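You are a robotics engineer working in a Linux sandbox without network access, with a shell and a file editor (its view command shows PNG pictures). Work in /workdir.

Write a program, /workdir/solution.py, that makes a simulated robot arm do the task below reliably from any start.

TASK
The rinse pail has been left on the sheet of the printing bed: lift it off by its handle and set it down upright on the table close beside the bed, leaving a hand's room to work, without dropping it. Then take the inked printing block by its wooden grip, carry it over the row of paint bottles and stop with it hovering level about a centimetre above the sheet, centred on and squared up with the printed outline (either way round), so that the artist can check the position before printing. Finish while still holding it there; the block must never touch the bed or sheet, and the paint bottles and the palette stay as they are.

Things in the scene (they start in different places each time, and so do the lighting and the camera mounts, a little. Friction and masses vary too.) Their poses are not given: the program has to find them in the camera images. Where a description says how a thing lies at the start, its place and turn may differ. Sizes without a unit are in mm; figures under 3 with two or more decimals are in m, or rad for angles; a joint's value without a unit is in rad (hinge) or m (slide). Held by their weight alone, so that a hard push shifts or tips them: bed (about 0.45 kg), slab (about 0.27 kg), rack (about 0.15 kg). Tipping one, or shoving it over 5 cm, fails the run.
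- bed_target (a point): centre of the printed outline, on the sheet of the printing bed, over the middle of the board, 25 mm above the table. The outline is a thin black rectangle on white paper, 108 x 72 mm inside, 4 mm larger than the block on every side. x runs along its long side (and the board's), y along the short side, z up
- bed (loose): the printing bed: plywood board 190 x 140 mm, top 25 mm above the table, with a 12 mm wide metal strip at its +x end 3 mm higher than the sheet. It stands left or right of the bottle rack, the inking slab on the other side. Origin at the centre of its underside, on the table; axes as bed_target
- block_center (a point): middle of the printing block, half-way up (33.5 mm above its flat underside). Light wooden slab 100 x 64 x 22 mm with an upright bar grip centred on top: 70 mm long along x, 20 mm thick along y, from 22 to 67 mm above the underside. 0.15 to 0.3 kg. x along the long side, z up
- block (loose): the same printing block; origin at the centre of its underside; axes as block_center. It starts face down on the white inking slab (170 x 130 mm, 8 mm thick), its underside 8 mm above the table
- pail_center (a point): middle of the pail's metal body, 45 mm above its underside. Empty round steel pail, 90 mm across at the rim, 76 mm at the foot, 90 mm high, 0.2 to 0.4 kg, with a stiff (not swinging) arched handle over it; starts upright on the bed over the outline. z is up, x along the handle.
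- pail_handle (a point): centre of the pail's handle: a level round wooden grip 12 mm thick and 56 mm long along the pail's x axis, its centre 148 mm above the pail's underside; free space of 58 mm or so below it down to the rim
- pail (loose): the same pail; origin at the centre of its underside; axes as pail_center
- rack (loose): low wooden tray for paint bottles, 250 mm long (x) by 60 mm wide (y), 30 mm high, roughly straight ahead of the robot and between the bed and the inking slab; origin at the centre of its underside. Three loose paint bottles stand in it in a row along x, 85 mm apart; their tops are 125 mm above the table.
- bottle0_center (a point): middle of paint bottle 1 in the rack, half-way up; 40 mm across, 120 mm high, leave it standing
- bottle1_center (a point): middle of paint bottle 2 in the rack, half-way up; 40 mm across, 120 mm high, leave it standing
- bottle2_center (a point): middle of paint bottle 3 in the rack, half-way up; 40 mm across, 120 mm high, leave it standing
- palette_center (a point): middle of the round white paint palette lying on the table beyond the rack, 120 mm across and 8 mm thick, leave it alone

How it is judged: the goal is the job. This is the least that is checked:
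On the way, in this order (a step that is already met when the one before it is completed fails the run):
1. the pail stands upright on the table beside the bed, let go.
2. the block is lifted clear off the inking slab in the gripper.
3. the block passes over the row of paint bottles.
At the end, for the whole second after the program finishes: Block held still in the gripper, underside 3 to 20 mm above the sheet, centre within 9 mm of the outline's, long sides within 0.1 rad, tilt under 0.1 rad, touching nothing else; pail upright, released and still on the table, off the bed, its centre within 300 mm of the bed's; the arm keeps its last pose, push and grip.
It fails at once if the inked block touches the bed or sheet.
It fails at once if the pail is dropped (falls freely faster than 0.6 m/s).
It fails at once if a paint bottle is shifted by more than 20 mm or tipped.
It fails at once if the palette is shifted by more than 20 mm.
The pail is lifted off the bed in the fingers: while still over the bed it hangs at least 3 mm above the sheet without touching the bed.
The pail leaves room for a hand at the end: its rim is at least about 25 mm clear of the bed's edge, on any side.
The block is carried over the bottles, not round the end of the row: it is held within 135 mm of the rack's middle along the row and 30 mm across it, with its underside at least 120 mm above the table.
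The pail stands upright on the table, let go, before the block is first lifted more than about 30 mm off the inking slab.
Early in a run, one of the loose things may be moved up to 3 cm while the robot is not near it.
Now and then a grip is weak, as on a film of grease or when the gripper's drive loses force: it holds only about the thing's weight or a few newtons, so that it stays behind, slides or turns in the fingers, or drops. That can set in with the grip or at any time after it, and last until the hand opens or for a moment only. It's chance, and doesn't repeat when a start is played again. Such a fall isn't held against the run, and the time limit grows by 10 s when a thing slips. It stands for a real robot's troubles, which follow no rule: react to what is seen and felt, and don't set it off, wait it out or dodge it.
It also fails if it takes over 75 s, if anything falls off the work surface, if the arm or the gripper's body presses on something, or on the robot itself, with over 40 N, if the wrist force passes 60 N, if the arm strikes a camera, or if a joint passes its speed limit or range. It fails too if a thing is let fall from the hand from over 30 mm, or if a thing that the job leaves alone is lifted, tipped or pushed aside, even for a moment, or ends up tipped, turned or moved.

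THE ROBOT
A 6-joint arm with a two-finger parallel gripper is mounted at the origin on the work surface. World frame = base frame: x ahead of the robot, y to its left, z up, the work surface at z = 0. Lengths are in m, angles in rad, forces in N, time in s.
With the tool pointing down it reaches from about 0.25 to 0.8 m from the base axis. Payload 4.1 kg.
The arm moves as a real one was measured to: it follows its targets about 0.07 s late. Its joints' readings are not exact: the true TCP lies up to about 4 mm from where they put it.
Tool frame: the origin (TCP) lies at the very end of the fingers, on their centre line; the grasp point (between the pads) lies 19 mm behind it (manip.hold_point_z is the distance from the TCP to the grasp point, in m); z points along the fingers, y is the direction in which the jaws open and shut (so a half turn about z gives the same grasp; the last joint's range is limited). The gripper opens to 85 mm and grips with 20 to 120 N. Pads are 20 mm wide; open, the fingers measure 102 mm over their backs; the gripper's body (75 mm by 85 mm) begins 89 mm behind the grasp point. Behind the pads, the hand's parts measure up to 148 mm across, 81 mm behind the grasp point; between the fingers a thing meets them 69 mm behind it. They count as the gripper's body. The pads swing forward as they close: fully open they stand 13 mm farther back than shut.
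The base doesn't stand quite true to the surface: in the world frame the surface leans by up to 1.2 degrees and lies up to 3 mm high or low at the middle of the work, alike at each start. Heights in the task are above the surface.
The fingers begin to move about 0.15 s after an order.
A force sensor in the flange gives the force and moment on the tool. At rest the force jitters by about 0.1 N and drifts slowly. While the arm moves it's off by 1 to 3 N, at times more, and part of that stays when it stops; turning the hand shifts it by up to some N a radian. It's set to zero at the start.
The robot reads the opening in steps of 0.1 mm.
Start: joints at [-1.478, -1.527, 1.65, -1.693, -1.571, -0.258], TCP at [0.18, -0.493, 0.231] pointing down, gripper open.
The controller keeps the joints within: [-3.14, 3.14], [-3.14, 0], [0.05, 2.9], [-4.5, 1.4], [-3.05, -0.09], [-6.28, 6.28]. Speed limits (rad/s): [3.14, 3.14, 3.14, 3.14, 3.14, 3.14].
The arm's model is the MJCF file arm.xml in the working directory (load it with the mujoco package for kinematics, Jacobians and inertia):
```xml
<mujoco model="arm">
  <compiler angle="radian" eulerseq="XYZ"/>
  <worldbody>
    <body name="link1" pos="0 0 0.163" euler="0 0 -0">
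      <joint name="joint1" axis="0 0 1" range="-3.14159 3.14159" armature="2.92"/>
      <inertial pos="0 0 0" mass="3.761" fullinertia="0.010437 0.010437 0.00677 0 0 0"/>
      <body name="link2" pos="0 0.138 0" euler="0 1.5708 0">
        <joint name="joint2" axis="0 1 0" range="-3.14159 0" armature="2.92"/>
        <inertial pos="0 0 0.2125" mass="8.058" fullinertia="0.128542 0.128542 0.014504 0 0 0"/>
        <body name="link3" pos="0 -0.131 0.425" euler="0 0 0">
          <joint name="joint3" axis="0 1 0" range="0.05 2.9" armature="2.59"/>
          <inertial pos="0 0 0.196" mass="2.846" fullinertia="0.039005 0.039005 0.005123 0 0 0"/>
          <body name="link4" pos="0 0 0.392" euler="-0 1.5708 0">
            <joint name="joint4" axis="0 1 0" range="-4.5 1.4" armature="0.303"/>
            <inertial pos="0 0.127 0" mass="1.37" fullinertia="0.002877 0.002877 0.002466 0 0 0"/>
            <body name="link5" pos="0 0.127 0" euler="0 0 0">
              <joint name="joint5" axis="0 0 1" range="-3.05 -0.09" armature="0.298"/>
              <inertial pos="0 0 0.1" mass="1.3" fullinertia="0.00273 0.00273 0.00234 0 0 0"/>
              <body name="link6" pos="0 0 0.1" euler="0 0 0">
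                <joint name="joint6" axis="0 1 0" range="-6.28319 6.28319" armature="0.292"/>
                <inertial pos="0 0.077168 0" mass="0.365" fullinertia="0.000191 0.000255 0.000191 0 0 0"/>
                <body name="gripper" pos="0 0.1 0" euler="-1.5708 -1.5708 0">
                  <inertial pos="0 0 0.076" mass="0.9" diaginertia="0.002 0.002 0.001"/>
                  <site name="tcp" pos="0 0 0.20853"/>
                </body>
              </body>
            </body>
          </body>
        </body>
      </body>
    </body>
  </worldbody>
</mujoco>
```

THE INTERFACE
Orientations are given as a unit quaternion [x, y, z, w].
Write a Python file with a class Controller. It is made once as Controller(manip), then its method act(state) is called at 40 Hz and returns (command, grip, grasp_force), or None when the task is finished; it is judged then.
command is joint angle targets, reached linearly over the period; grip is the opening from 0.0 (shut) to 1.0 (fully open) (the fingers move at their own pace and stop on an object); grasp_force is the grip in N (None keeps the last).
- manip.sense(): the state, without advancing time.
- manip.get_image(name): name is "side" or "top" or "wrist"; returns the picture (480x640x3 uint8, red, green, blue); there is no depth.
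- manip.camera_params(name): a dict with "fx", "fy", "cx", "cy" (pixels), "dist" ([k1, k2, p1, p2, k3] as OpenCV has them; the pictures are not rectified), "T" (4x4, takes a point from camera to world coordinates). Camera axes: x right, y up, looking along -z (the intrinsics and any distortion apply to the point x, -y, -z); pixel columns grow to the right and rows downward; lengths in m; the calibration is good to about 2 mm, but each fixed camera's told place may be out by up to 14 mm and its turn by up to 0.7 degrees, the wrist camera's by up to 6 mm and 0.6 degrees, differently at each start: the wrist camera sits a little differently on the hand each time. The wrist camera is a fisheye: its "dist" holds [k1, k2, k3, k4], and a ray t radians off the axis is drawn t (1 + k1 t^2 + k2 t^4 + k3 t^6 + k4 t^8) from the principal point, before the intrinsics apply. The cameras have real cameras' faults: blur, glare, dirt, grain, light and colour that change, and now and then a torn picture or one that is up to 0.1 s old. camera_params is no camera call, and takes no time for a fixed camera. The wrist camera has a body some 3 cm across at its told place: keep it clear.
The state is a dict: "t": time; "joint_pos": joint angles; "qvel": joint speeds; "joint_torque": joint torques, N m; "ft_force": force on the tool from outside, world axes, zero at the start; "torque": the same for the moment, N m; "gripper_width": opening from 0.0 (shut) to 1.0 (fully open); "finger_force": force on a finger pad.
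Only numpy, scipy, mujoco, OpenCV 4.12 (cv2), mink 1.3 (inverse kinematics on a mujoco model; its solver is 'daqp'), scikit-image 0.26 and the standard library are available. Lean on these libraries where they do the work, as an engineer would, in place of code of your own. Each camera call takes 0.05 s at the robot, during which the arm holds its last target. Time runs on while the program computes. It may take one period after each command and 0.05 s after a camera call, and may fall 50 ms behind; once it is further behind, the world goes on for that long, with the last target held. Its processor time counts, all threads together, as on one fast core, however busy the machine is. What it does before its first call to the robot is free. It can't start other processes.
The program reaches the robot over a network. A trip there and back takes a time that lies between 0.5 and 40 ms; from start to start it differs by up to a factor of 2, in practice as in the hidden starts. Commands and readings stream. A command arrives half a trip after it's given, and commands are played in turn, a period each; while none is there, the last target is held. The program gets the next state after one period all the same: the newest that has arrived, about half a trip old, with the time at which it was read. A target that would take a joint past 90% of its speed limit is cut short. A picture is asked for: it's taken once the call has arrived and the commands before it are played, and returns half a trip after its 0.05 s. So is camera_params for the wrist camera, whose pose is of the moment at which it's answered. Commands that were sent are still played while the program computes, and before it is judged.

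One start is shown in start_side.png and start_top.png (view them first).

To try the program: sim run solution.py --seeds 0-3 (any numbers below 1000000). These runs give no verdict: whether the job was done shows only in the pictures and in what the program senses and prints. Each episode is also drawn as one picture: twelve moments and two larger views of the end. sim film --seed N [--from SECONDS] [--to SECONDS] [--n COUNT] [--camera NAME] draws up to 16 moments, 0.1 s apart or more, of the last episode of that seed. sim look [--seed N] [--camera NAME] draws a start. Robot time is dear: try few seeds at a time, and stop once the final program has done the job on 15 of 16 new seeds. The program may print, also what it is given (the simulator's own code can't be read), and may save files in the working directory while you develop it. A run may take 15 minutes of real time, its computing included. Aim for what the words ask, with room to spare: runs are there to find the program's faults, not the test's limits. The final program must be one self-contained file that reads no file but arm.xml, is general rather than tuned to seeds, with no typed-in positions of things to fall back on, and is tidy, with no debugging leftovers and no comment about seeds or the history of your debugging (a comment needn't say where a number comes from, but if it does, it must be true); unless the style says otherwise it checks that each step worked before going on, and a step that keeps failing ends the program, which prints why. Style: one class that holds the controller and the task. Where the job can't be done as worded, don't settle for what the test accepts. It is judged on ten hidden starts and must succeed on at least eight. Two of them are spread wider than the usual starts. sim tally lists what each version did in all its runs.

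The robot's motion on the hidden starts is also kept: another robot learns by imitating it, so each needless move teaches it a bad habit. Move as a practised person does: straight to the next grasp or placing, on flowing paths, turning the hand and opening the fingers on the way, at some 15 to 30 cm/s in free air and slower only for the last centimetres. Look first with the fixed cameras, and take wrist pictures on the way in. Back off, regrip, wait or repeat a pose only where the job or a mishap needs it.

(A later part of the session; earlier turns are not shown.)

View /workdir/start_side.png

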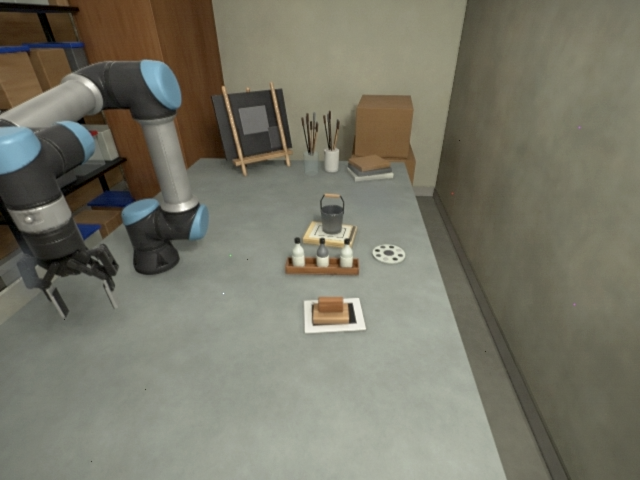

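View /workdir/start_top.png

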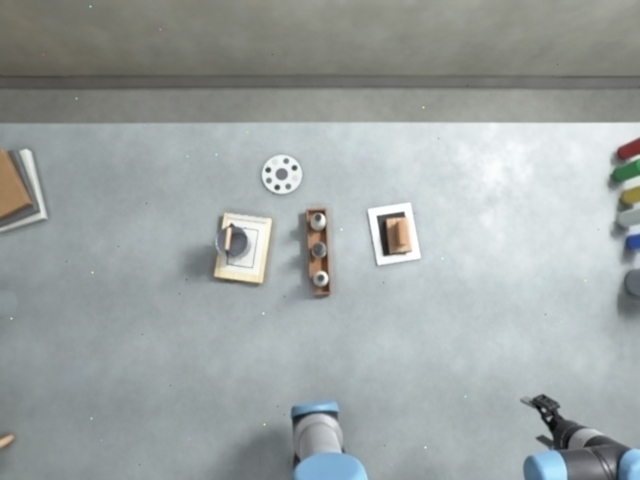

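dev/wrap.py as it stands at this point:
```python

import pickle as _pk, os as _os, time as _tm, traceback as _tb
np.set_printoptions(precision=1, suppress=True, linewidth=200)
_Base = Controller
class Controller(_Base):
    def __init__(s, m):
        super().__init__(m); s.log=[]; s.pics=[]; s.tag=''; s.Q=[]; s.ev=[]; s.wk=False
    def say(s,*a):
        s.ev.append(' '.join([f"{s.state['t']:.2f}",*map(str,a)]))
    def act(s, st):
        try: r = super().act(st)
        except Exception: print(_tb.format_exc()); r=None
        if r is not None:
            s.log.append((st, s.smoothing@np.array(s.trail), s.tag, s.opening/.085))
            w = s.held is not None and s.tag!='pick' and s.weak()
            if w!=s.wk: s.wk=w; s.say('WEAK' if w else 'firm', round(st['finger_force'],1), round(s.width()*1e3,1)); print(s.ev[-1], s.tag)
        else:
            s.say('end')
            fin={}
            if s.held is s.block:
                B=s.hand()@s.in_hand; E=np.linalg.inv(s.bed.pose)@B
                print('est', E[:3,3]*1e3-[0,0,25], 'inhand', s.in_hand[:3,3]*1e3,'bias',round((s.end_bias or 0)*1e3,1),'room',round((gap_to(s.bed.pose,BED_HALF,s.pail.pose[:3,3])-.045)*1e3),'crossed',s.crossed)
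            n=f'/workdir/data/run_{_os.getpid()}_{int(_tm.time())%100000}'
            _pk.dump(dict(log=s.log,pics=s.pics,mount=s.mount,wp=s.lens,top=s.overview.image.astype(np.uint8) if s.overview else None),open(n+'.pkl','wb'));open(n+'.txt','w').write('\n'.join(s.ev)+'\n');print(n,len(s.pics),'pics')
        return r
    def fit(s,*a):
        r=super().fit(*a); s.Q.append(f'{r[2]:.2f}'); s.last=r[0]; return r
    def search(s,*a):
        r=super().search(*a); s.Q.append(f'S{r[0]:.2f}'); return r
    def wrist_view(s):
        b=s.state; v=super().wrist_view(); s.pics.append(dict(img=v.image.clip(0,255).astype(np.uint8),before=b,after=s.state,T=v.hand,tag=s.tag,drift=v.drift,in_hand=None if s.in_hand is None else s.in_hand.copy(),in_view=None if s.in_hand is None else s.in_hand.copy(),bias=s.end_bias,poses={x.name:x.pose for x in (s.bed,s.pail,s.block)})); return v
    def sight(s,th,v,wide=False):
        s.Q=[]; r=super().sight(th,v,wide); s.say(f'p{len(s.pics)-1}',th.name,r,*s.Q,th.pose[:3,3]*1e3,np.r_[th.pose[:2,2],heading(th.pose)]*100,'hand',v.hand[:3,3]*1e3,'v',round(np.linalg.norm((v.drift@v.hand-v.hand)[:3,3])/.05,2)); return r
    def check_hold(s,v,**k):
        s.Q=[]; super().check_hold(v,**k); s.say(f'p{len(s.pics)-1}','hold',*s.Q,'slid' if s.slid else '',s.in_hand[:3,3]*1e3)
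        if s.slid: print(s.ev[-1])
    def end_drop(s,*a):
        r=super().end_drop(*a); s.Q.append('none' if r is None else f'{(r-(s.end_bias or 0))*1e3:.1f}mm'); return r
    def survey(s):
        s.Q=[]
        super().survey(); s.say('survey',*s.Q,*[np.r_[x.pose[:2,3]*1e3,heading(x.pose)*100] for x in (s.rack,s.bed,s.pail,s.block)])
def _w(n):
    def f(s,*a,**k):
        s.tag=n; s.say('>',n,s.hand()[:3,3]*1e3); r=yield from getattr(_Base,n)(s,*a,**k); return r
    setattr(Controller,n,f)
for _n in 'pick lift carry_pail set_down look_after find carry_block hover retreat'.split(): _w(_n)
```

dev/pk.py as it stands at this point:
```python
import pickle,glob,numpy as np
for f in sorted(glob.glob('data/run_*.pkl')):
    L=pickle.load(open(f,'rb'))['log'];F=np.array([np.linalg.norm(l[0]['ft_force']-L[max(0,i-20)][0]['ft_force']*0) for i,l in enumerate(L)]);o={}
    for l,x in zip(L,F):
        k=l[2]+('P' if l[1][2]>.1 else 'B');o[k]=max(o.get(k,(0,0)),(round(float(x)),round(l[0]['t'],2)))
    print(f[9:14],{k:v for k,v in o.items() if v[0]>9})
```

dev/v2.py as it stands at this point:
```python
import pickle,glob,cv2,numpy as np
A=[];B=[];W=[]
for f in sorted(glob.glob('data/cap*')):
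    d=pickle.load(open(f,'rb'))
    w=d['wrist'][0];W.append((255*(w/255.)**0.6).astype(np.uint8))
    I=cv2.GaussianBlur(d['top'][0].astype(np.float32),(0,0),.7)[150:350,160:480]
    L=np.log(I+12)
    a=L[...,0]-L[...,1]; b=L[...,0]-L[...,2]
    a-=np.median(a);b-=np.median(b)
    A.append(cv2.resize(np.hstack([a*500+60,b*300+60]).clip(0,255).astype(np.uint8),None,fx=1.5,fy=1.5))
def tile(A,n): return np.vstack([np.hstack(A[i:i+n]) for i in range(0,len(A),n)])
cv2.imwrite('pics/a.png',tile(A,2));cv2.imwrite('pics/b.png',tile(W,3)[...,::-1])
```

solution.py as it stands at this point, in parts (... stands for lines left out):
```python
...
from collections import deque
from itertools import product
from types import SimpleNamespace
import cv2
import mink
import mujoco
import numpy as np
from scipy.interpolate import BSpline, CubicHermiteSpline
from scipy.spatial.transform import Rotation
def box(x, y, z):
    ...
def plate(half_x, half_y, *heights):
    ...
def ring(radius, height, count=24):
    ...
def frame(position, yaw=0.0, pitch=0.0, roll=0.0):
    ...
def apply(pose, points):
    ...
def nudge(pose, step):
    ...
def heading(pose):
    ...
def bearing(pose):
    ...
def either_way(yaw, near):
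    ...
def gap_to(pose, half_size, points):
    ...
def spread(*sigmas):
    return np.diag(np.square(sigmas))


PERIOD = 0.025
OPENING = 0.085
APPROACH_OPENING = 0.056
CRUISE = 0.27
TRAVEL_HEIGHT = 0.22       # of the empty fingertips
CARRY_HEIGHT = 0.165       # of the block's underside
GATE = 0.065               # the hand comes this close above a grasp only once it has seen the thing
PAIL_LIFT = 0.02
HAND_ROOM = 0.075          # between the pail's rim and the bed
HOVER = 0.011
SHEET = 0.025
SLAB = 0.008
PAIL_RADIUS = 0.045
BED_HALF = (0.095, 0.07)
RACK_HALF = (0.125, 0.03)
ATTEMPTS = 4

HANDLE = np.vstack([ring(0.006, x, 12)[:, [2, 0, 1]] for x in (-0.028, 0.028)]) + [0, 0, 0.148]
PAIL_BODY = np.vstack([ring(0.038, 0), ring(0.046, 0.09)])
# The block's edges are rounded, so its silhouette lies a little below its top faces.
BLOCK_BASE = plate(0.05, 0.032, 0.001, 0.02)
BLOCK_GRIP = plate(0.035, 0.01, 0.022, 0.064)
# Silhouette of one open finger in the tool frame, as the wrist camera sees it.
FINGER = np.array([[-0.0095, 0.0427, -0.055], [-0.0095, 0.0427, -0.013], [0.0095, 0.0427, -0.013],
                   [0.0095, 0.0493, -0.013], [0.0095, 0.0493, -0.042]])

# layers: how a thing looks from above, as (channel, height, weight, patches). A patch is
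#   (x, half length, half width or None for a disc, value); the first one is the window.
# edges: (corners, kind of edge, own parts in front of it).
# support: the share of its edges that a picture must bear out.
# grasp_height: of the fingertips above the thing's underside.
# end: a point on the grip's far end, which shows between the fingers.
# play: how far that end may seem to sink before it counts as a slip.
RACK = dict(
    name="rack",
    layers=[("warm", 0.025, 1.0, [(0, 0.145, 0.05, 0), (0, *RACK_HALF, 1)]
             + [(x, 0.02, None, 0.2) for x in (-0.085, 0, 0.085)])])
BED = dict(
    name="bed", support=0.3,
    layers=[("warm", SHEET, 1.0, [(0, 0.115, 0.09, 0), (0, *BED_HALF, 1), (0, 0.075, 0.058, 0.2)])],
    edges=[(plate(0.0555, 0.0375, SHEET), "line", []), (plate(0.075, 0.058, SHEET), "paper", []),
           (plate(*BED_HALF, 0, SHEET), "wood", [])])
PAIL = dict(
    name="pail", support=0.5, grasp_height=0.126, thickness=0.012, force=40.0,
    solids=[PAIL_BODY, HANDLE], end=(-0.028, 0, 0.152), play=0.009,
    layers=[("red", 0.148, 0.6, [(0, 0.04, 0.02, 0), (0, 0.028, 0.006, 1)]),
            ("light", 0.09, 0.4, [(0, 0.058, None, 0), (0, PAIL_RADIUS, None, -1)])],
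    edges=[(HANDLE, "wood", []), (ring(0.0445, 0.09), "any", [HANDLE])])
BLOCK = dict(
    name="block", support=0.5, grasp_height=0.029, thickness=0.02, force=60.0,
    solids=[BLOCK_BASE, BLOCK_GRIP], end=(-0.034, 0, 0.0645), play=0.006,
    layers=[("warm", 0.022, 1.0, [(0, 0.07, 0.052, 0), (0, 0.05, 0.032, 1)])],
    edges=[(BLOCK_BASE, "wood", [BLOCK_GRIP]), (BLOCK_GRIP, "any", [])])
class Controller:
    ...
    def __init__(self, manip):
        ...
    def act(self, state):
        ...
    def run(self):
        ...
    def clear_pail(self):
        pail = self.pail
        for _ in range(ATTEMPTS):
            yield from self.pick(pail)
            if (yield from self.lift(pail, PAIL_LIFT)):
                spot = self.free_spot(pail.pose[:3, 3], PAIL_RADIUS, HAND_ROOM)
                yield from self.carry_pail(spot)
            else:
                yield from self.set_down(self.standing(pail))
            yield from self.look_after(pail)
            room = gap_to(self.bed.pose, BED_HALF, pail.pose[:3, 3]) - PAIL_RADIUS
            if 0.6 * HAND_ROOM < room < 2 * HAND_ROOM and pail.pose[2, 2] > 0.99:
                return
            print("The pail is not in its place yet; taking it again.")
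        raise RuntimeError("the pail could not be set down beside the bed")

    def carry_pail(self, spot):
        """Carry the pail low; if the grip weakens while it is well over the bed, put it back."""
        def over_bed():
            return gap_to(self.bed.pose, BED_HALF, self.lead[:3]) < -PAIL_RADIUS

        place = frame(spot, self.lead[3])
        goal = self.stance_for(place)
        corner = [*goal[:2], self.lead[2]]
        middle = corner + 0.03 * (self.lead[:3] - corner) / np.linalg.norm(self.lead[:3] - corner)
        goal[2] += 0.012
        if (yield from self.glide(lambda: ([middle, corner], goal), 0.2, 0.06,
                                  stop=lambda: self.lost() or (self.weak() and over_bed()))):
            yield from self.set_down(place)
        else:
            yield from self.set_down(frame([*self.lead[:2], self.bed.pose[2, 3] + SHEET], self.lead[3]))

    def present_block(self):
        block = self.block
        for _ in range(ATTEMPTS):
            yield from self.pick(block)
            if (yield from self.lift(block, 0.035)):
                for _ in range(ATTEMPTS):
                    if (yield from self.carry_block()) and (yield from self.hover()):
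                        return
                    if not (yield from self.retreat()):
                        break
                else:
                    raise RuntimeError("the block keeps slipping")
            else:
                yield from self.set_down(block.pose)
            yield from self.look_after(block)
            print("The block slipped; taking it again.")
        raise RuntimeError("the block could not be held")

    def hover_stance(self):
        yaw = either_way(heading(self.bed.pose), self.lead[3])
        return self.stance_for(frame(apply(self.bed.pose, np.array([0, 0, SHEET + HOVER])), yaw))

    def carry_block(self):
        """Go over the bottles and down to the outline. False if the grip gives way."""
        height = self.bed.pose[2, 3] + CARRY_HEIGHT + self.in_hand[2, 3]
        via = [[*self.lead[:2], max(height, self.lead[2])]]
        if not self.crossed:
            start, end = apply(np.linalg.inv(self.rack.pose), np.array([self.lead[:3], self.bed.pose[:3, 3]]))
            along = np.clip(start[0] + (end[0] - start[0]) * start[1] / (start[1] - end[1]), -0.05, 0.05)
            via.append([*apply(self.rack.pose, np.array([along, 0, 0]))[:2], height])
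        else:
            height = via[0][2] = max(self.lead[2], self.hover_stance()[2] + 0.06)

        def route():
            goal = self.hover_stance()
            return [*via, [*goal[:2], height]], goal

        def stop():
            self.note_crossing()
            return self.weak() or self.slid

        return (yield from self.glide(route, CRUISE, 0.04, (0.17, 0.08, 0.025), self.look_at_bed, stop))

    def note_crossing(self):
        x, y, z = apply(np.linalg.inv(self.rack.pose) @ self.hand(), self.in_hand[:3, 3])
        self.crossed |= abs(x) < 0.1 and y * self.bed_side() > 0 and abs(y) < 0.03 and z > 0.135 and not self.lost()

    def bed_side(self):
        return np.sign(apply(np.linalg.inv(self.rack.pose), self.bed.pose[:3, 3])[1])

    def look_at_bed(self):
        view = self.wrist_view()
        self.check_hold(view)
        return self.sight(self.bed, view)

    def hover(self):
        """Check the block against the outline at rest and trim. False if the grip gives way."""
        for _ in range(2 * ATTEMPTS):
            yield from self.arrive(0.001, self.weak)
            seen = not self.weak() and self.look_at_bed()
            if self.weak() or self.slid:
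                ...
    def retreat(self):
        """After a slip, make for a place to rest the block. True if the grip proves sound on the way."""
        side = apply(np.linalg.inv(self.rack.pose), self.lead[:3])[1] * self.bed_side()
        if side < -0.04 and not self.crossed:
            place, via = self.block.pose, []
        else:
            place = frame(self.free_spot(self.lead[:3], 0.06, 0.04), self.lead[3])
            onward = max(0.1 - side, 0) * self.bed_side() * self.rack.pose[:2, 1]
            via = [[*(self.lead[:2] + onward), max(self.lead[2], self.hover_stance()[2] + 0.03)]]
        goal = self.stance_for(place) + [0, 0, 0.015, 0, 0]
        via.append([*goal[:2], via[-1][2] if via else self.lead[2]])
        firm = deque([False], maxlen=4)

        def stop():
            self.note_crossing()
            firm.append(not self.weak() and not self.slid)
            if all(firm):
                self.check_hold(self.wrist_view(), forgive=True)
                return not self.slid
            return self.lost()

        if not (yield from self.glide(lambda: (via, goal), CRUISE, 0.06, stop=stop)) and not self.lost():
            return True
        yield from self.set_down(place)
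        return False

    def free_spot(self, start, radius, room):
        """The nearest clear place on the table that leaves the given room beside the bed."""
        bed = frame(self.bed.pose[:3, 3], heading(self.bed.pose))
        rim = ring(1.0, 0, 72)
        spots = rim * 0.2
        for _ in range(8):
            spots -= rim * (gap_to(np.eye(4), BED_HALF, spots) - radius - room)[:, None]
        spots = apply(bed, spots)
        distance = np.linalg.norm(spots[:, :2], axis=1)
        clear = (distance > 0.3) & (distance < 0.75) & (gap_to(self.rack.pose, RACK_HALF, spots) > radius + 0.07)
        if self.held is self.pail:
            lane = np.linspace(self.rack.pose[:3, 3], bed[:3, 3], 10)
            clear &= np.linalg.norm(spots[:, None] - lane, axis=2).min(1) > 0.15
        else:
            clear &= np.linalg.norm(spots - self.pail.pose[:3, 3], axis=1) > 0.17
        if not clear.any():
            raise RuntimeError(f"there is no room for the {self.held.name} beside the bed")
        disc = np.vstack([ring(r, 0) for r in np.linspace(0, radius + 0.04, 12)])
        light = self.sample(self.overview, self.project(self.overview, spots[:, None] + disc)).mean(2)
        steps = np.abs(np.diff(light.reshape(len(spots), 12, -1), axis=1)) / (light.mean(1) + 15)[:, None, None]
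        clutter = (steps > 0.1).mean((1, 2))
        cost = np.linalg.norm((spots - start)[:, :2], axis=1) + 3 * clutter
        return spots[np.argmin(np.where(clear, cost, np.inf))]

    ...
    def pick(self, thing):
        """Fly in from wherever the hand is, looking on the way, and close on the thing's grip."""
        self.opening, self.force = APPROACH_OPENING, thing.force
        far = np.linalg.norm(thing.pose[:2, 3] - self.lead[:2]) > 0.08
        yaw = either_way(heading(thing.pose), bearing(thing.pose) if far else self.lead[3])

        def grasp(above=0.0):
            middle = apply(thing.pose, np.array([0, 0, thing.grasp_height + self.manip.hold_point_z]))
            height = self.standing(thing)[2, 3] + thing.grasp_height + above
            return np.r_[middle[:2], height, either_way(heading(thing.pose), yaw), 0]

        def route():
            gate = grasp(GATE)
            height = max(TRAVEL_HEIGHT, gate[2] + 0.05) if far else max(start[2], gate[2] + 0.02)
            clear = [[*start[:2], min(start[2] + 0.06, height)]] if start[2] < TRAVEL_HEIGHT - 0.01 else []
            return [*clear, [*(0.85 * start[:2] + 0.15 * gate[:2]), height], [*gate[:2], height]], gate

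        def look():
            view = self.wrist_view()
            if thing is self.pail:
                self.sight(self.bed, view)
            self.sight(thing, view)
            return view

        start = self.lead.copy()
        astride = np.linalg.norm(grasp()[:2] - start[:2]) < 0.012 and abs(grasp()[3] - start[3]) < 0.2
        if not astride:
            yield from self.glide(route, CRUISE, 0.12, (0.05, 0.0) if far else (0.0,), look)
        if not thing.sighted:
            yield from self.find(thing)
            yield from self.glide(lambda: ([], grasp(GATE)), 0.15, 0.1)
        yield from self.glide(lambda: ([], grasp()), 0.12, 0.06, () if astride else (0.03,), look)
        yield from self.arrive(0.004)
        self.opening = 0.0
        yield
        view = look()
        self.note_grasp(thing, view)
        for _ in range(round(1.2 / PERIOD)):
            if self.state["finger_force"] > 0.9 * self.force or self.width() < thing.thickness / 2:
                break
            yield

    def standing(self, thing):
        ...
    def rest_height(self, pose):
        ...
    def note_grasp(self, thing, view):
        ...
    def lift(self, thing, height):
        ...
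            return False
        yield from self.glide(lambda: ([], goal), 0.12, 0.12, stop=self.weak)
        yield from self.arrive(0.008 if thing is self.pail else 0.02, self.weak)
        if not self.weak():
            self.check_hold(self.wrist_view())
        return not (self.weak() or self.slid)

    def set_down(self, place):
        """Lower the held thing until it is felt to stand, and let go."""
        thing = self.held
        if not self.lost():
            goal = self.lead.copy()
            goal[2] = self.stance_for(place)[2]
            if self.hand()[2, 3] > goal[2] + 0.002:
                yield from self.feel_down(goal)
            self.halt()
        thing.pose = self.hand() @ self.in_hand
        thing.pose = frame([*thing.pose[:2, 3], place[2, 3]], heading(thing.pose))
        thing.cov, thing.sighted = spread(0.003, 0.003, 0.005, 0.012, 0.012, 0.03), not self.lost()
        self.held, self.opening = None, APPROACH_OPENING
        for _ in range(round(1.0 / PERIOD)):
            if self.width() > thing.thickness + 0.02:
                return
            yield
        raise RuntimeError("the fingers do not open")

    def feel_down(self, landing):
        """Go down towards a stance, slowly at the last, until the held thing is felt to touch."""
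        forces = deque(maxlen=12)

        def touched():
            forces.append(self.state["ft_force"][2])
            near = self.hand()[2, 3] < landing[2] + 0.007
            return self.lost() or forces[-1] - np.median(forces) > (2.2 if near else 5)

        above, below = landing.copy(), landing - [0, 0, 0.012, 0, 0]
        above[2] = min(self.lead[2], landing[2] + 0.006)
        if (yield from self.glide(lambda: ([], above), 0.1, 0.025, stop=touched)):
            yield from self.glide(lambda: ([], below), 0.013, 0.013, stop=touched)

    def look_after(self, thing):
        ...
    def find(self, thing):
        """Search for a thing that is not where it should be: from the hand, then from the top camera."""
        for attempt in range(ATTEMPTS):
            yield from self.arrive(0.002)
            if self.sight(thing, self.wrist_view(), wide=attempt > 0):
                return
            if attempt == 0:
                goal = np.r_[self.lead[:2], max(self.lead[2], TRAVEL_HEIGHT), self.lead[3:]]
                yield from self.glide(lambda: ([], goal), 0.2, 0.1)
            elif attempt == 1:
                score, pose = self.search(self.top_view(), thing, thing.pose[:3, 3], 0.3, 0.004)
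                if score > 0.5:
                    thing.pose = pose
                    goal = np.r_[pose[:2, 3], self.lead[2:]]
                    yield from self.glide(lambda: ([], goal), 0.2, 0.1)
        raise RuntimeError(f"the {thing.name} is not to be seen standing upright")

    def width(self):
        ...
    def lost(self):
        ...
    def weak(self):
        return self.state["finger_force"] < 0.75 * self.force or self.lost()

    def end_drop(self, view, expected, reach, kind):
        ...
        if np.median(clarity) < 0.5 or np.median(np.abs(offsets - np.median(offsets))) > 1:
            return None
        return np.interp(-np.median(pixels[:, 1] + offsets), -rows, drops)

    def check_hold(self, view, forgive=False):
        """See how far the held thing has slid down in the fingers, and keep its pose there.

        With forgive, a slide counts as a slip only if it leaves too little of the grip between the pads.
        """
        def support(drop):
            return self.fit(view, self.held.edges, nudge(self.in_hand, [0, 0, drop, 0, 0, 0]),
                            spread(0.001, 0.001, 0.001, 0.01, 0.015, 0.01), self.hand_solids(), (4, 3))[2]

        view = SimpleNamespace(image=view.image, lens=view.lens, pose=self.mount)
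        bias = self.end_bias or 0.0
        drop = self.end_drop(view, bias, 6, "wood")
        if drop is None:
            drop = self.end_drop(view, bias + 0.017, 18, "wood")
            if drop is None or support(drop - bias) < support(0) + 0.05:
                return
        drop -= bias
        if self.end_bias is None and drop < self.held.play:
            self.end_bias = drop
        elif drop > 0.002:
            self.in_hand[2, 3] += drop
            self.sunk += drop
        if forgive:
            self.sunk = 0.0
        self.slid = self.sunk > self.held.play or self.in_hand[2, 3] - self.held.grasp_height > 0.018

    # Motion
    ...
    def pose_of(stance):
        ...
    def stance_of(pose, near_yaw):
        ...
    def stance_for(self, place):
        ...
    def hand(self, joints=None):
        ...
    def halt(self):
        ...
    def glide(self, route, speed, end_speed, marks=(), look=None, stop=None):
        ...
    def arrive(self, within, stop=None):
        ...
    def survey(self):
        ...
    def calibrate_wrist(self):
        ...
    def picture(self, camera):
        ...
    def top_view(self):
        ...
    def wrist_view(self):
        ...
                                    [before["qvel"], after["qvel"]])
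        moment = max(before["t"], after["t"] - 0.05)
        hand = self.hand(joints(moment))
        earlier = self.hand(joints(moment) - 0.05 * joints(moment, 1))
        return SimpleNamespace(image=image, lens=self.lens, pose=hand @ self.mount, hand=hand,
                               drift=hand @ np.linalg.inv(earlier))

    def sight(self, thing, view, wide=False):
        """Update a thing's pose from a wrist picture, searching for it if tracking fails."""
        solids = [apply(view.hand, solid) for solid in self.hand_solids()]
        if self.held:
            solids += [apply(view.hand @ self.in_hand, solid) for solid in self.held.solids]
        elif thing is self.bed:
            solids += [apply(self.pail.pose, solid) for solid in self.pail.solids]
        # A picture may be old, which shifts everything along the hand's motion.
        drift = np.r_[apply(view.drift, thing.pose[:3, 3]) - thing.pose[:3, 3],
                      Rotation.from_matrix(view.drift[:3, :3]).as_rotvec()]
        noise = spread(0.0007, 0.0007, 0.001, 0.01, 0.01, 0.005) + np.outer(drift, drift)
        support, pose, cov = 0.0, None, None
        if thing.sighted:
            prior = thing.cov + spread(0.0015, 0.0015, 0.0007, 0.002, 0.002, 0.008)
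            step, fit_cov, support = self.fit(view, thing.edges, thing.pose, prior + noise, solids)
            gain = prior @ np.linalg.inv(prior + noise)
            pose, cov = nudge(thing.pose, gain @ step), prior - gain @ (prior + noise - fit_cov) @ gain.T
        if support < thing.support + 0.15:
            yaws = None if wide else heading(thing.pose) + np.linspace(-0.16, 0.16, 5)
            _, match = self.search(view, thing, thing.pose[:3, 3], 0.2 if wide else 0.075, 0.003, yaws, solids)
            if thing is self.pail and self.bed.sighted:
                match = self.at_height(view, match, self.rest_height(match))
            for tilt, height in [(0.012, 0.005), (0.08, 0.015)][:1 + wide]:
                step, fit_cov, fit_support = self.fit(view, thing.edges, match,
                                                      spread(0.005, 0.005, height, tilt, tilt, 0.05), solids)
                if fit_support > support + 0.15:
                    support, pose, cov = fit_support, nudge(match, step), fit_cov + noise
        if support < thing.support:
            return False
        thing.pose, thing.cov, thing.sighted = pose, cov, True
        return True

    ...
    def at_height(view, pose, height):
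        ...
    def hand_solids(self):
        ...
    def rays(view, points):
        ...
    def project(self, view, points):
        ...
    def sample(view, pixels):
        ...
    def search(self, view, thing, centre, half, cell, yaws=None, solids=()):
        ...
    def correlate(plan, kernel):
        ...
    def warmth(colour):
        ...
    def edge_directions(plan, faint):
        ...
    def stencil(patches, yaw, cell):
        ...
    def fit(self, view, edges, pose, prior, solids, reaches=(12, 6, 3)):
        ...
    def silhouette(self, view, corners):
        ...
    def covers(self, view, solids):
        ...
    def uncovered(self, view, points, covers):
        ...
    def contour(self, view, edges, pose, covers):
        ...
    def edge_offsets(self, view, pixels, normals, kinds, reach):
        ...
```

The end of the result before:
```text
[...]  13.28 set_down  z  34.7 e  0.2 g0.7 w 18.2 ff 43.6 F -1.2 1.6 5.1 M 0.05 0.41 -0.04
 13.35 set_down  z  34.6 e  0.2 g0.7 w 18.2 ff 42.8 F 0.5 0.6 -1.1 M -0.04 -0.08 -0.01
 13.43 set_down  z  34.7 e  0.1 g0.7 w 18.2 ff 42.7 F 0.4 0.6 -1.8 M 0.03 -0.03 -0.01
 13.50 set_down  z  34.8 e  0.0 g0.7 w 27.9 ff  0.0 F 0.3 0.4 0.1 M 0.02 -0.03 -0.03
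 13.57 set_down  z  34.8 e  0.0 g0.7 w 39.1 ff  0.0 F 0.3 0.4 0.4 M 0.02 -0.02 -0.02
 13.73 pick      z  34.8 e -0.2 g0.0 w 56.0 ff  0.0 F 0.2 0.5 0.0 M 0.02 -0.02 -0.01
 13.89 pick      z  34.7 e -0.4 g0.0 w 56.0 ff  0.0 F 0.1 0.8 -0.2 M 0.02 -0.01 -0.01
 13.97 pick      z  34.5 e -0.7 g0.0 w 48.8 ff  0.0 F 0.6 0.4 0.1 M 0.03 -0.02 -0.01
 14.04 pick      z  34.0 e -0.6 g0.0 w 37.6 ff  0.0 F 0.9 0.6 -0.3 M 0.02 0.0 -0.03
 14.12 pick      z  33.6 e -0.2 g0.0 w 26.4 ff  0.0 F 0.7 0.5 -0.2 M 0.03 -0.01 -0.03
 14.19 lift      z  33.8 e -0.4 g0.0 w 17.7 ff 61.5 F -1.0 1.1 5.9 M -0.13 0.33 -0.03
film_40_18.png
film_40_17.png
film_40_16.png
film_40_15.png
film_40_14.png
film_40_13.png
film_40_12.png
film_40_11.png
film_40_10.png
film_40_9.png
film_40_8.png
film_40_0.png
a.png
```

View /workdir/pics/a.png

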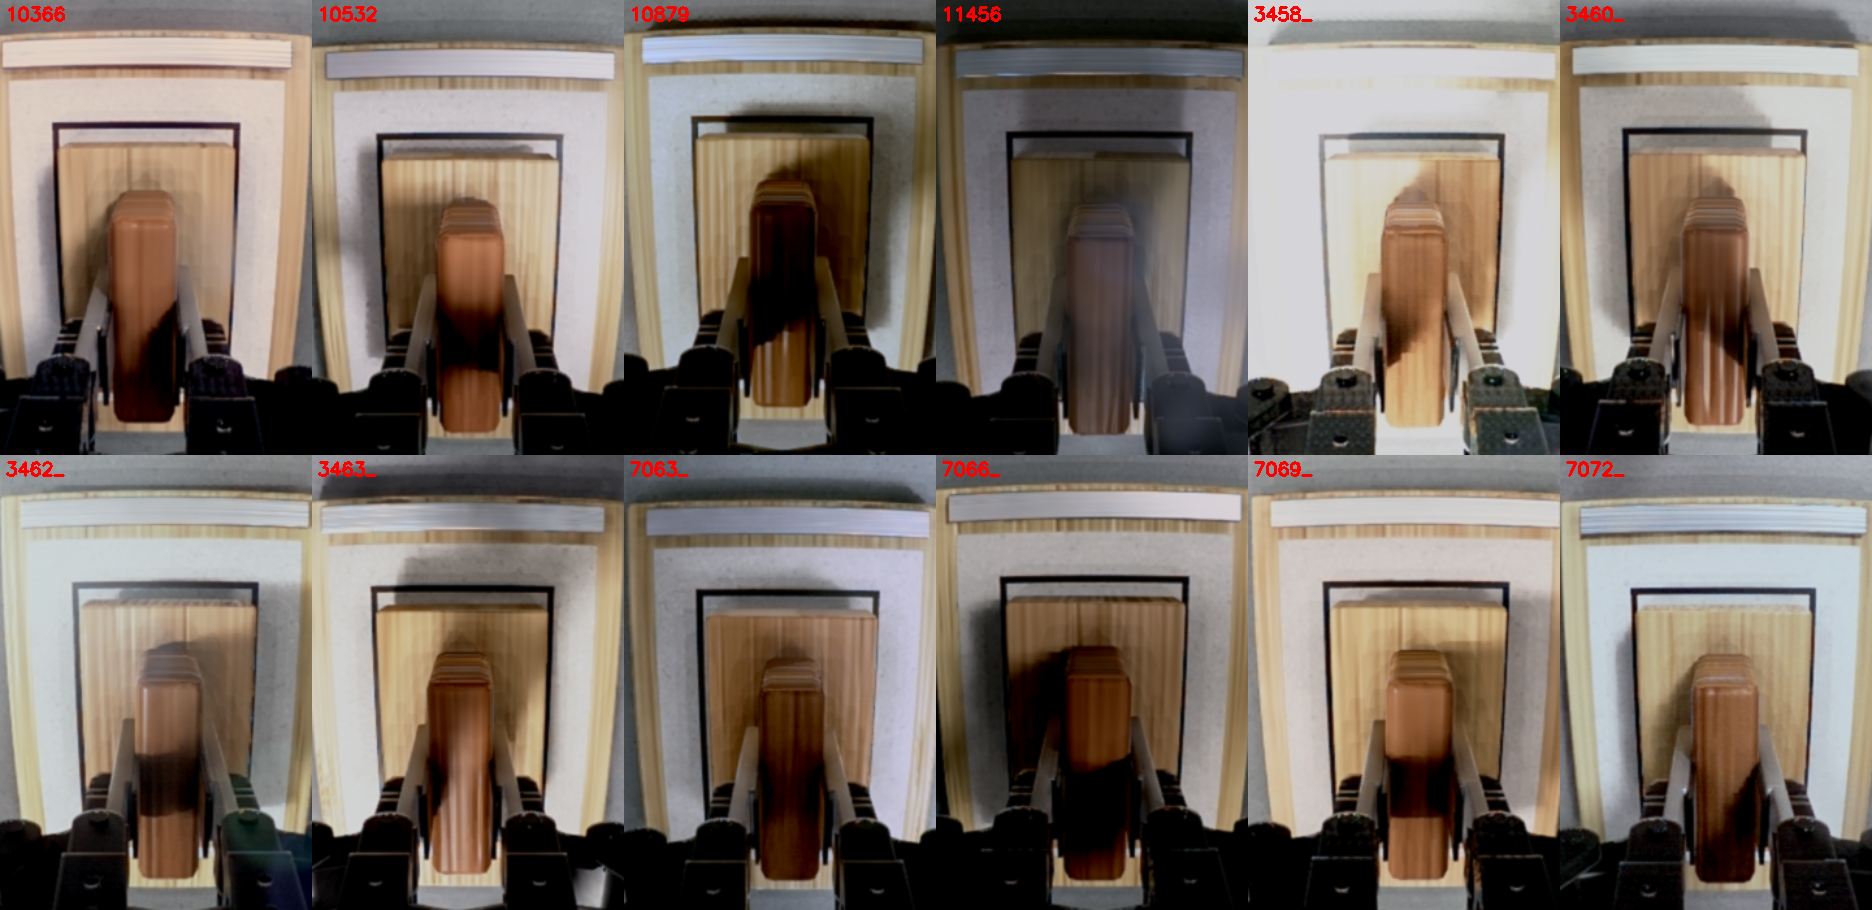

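```bash
cd /workdir; python - <<'E'
s=open('solution.py').read()
def rep(a,b):
    global s
    assert s.count(a)==1,(s.count(a),a); s=s.replace(a,b)
def between(a,b,new):
    global s
    i=s.index(a);j=s.index(b,i);s=s[:i]+new+s[j:]
rep("thickness=0.012, force=40.0","thickness=0.012, force=30.0")
rep("< 0.75 * self.force","< 0.87 * self.force")
rep("> 0.9 * self.force or","> 0.95 * self.force or")
rep("self.set_down(self.standing(pail))","self.set_down(self.standing(pail), slipped=True)")
rep("self.set_down(block.pose)","self.set_down(block.pose, slipped=True)")
between("    def carry_pail","    def present_block",'''    def carry_pail(self, spot):
        """Carry the pail low to its spot; if the grip weakens while it is well over the bed, put it back."""
        place = frame(spot, self.lead[3])
        goal = self.stance_for(place) + [0, 0, 0.012, 0, 0]
        corner = np.r_[goal[:2], self.lead[2]]
        before = corner + 0.03 * (self.lead[:3] - corner) / np.linalg.norm(self.lead[:3] - corner)
        firm = yield from self.glide(lambda: ([before, corner], goal), 0.2, 0.05, stop=self.weak)
        if not firm and gap_to(self.bed.pose, BED_HALF, self.lead[:3]) < -PAIL_RADIUS:
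            place = frame([*self.lead[:2], self.bed.pose[2, 3] + SHEET], self.lead[3])
        elif not firm:
            goal[2] = self.lead[2]
            yield from self.glide(lambda: ([], goal), 0.2, 0.1, stop=self.lost)
        yield from self.set_down(place, slipped=not firm)

''')
between("        height = self.bed.pose[2, 3] + CARRY_HEIGHT","        def route():\n            goal = self.hover",'''        if self.crossed:
            height, via = max(self.lead[2], self.hover_stance()[2] + 0.06), []
        else:
            height = self.bed.pose[2, 3] + CARRY_HEIGHT + self.in_hand[2, 3]
            along = apply(np.linalg.inv(self.rack.pose), (self.lead[:3] + self.bed.pose[:3, 3]) / 2)[0]
            over = [*apply(self.rack.pose, np.array([np.clip(along, -0.05, 0.05), 0, 0]))[:2], height]
            # A doubled corner is not rounded off, which matters when turning back over the row.
            via = [over, over] if self.past_rack(self.lead[:3]) > 0 else [over]
        via.insert(0, [*self.lead[:2], height])

''')
between("    def note_crossing","    def look_at_bed",'''    def note_crossing(self):
        underside = apply(self.hand(), self.in_hand[:3, 3])
        self.crossed |= -0.005 < self.past_rack(underside) < 0.02 and underside[2] > 0.135 and not self.lost()

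    def toward_bed(self):
        """The direction across the rack, from the slab's side to the bed's."""
        across = self.rack.pose[:3, 1]
        return across * np.sign(across @ (self.bed.pose[:3, 3] - self.rack.pose[:3, 3]))

    def past_rack(self, point):
        return self.toward_bed() @ (point - self.rack.pose[:3, 3])

''')
between("        side = apply(np.linalg.inv(self.rack.pose), self.lead[:3])[1]","    def free_spot",'''        past = self.past_rack(self.lead[:3])
        if past < -0.04:
            place, via = self.block.pose, [self.lead[:3]]
        else:
            place = frame(self.free_spot(self.lead[:3], 0.06, 0.04), self.lead[3])
            onward = self.lead[:3] + max(0.1 - past, 0) * self.toward_bed()
            via = [[*onward[:2], max(self.lead[2], self.hover_stance()[2] + 0.03)]]
        goal = self.stance_for(place) + [0, 0, 0.025, 0, 0]
        via.append([*goal[:2], via[0][2]])
        firm = deque([False], maxlen=3)

        def stop():
            self.note_crossing()
            firm.append(not self.weak() and not self.slid)
            if all(firm):
                self.slid = not self.check_hold(self.wrist_view(), forgive=True) or self.slid
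                return not self.slid
            return self.lost()

        if not (yield from self.glide(lambda: (via, goal), CRUISE, 0.08, stop=stop)) and not self.lost():
            return True
        yield from self.set_down(place, slipped=True)
        return False

''')
between("    def set_down","        thing.pose = self.hand() @ self.in_hand",'''    def set_down(self, place, slipped):
        """Lower the held thing until it is felt to stand, and let go."""
        thing = self.held
        if not self.lost() and self.hand()[2, 3] > self.stance_for(place)[2] + 0.002:
            # A firm grip on a thing that slid by an unknown amount could ram it into the table.
            unsure = slipped and not self.weak() and not self.check_hold(self.wrist_view())
            landing = np.r_[self.lead[:2], self.stance_for(place)[2], self.lead[3:]]
            yield from self.feel_down(landing, 0.022 if unsure else 0.006)
        if not self.lost():
            self.halt()
''')
rep("def feel_down(self, landing):","def feel_down(self, landing, margin):")
rep("landing[2] + 0.007","landing[2] + margin + 0.001")
rep("landing[2] + 0.006)","landing[2] + margin)")
rep("""With forgive, a slide counts as a slip only if it leaves too little of the grip between the pads.
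""","""With forgive, a slide counts as a slip only if it leaves too little of the grip between the pads.
        Returns whether the picture told.
""")
rep("support(0) + 0.05:\n                return\n","support(0) + 0.05:\n                return False\n")
rep("self.held.grasp_height > 0.018\n","self.held.grasp_height > 0.018\n        return True\n")
rep("            if thing is self.pail and self.bed.sighted:\n","            on_bed = gap_to(self.bed.pose, BED_HALF, match[:3, 3]) < 0\n            if thing is self.pail or (thing is self.block and on_bed):\n")
rep("def sight(self, thing, view, wide=False):","def sight(self, thing, view, wide=False, lenient=False):")
rep("        if support < thing.support:\n","        if support < thing.support * (0.6 if lenient else 1):\n")
rep("wide=attempt > 0)","wide=attempt > 0, lenient=attempt == ATTEMPTS - 1)")
open('solution.py','w').write(s)
w=open('dev/wrap.py').read().replace("def sight(s,th,v,wide=False):","def sight(s,th,v,**k):").replace("super().sight(th,v,wide)","super().sight(th,v,**k)").replace("s.Q=[]; super().check_hold(v,**k);","s.Q=[]; r=super().check_hold(v,**k);").replace("        if s.slid: print(s.ev[-1])\n","        if s.slid: print(s.ev[-1])\n        return r\n")
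open('dev/wrap.py','w').write(w)
E
cat > dev/sp.py <<'E'
import pickle,sys,glob,numpy as np,mujoco,cv2
m=mujoco.MjModel.from_xml_path('arm.xml');dd=mujoco.MjData(m);I=np.full((900,1900,3),255,np.uint8)
for r,f in enumerate(sorted(glob.glob('data/run_*.pkl'))[:3]):
    d=pickle.load(open(f,'rb'));t=[];P=[];V=[]
    for st,p,tag,g in d['log']:
        dd.qpos[:]=st['joint_pos'];mujoco.mj_forward(m,dd);J=np.zeros((3,6));mujoco.mj_jacSite(m,dd,J,None,0);t.append(st['t']);V.append(np.linalg.norm(J@st['qvel']));P.append(dd.site_xpos[0].copy())
    t=np.array(t);y0=290+300*r
    for v in (0,.1,.2,.3):cv2.line(I,(0,y0-int(v*900)),(1900,y0-int(v*900)),(220,220,220))
    for Y,c in ((np.array(V),(255,0,0)),(np.array(P)[:,2],(0,150,0))):cv2.polylines(I,[np.int32(np.c_[t*100,y0-Y*900])],False,c,2)
cv2.imwrite('pics/b.png',I)
for f in sorted(glob.glob('data/run_*.pkl')):
    L=pickle.load(open(f,'rb'))['log'];print(f[9:14],[round(min([l[0]['finger_force'] for l in L if l[2] in ('lift','carry_pail','carry_block','hover') and (l[0]['gripper_width']>.16)==b]),1) for b in (0,1)],end=' ')
E
python dev/sp.py
```

View /workdir/pics/b.png

View /workdir/pics/film_40_10.png

```text
10366 [39.7, 61.2] 10532 [40.0, 59.9] 10879 [40.2, 60.7] 11456 [37.0, 60.3] 3458_ [40.6, 61.3] 3460_ [40.8, 61.1] 3462_ [40.4, 60.9] 3463_ [39.8, 61.1] 7063_ [39.7, 60.3] 7066_ [40.5, 60.6] 7069_ [40.0, 60.5] 7072_ [40.9, 45.8]
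```

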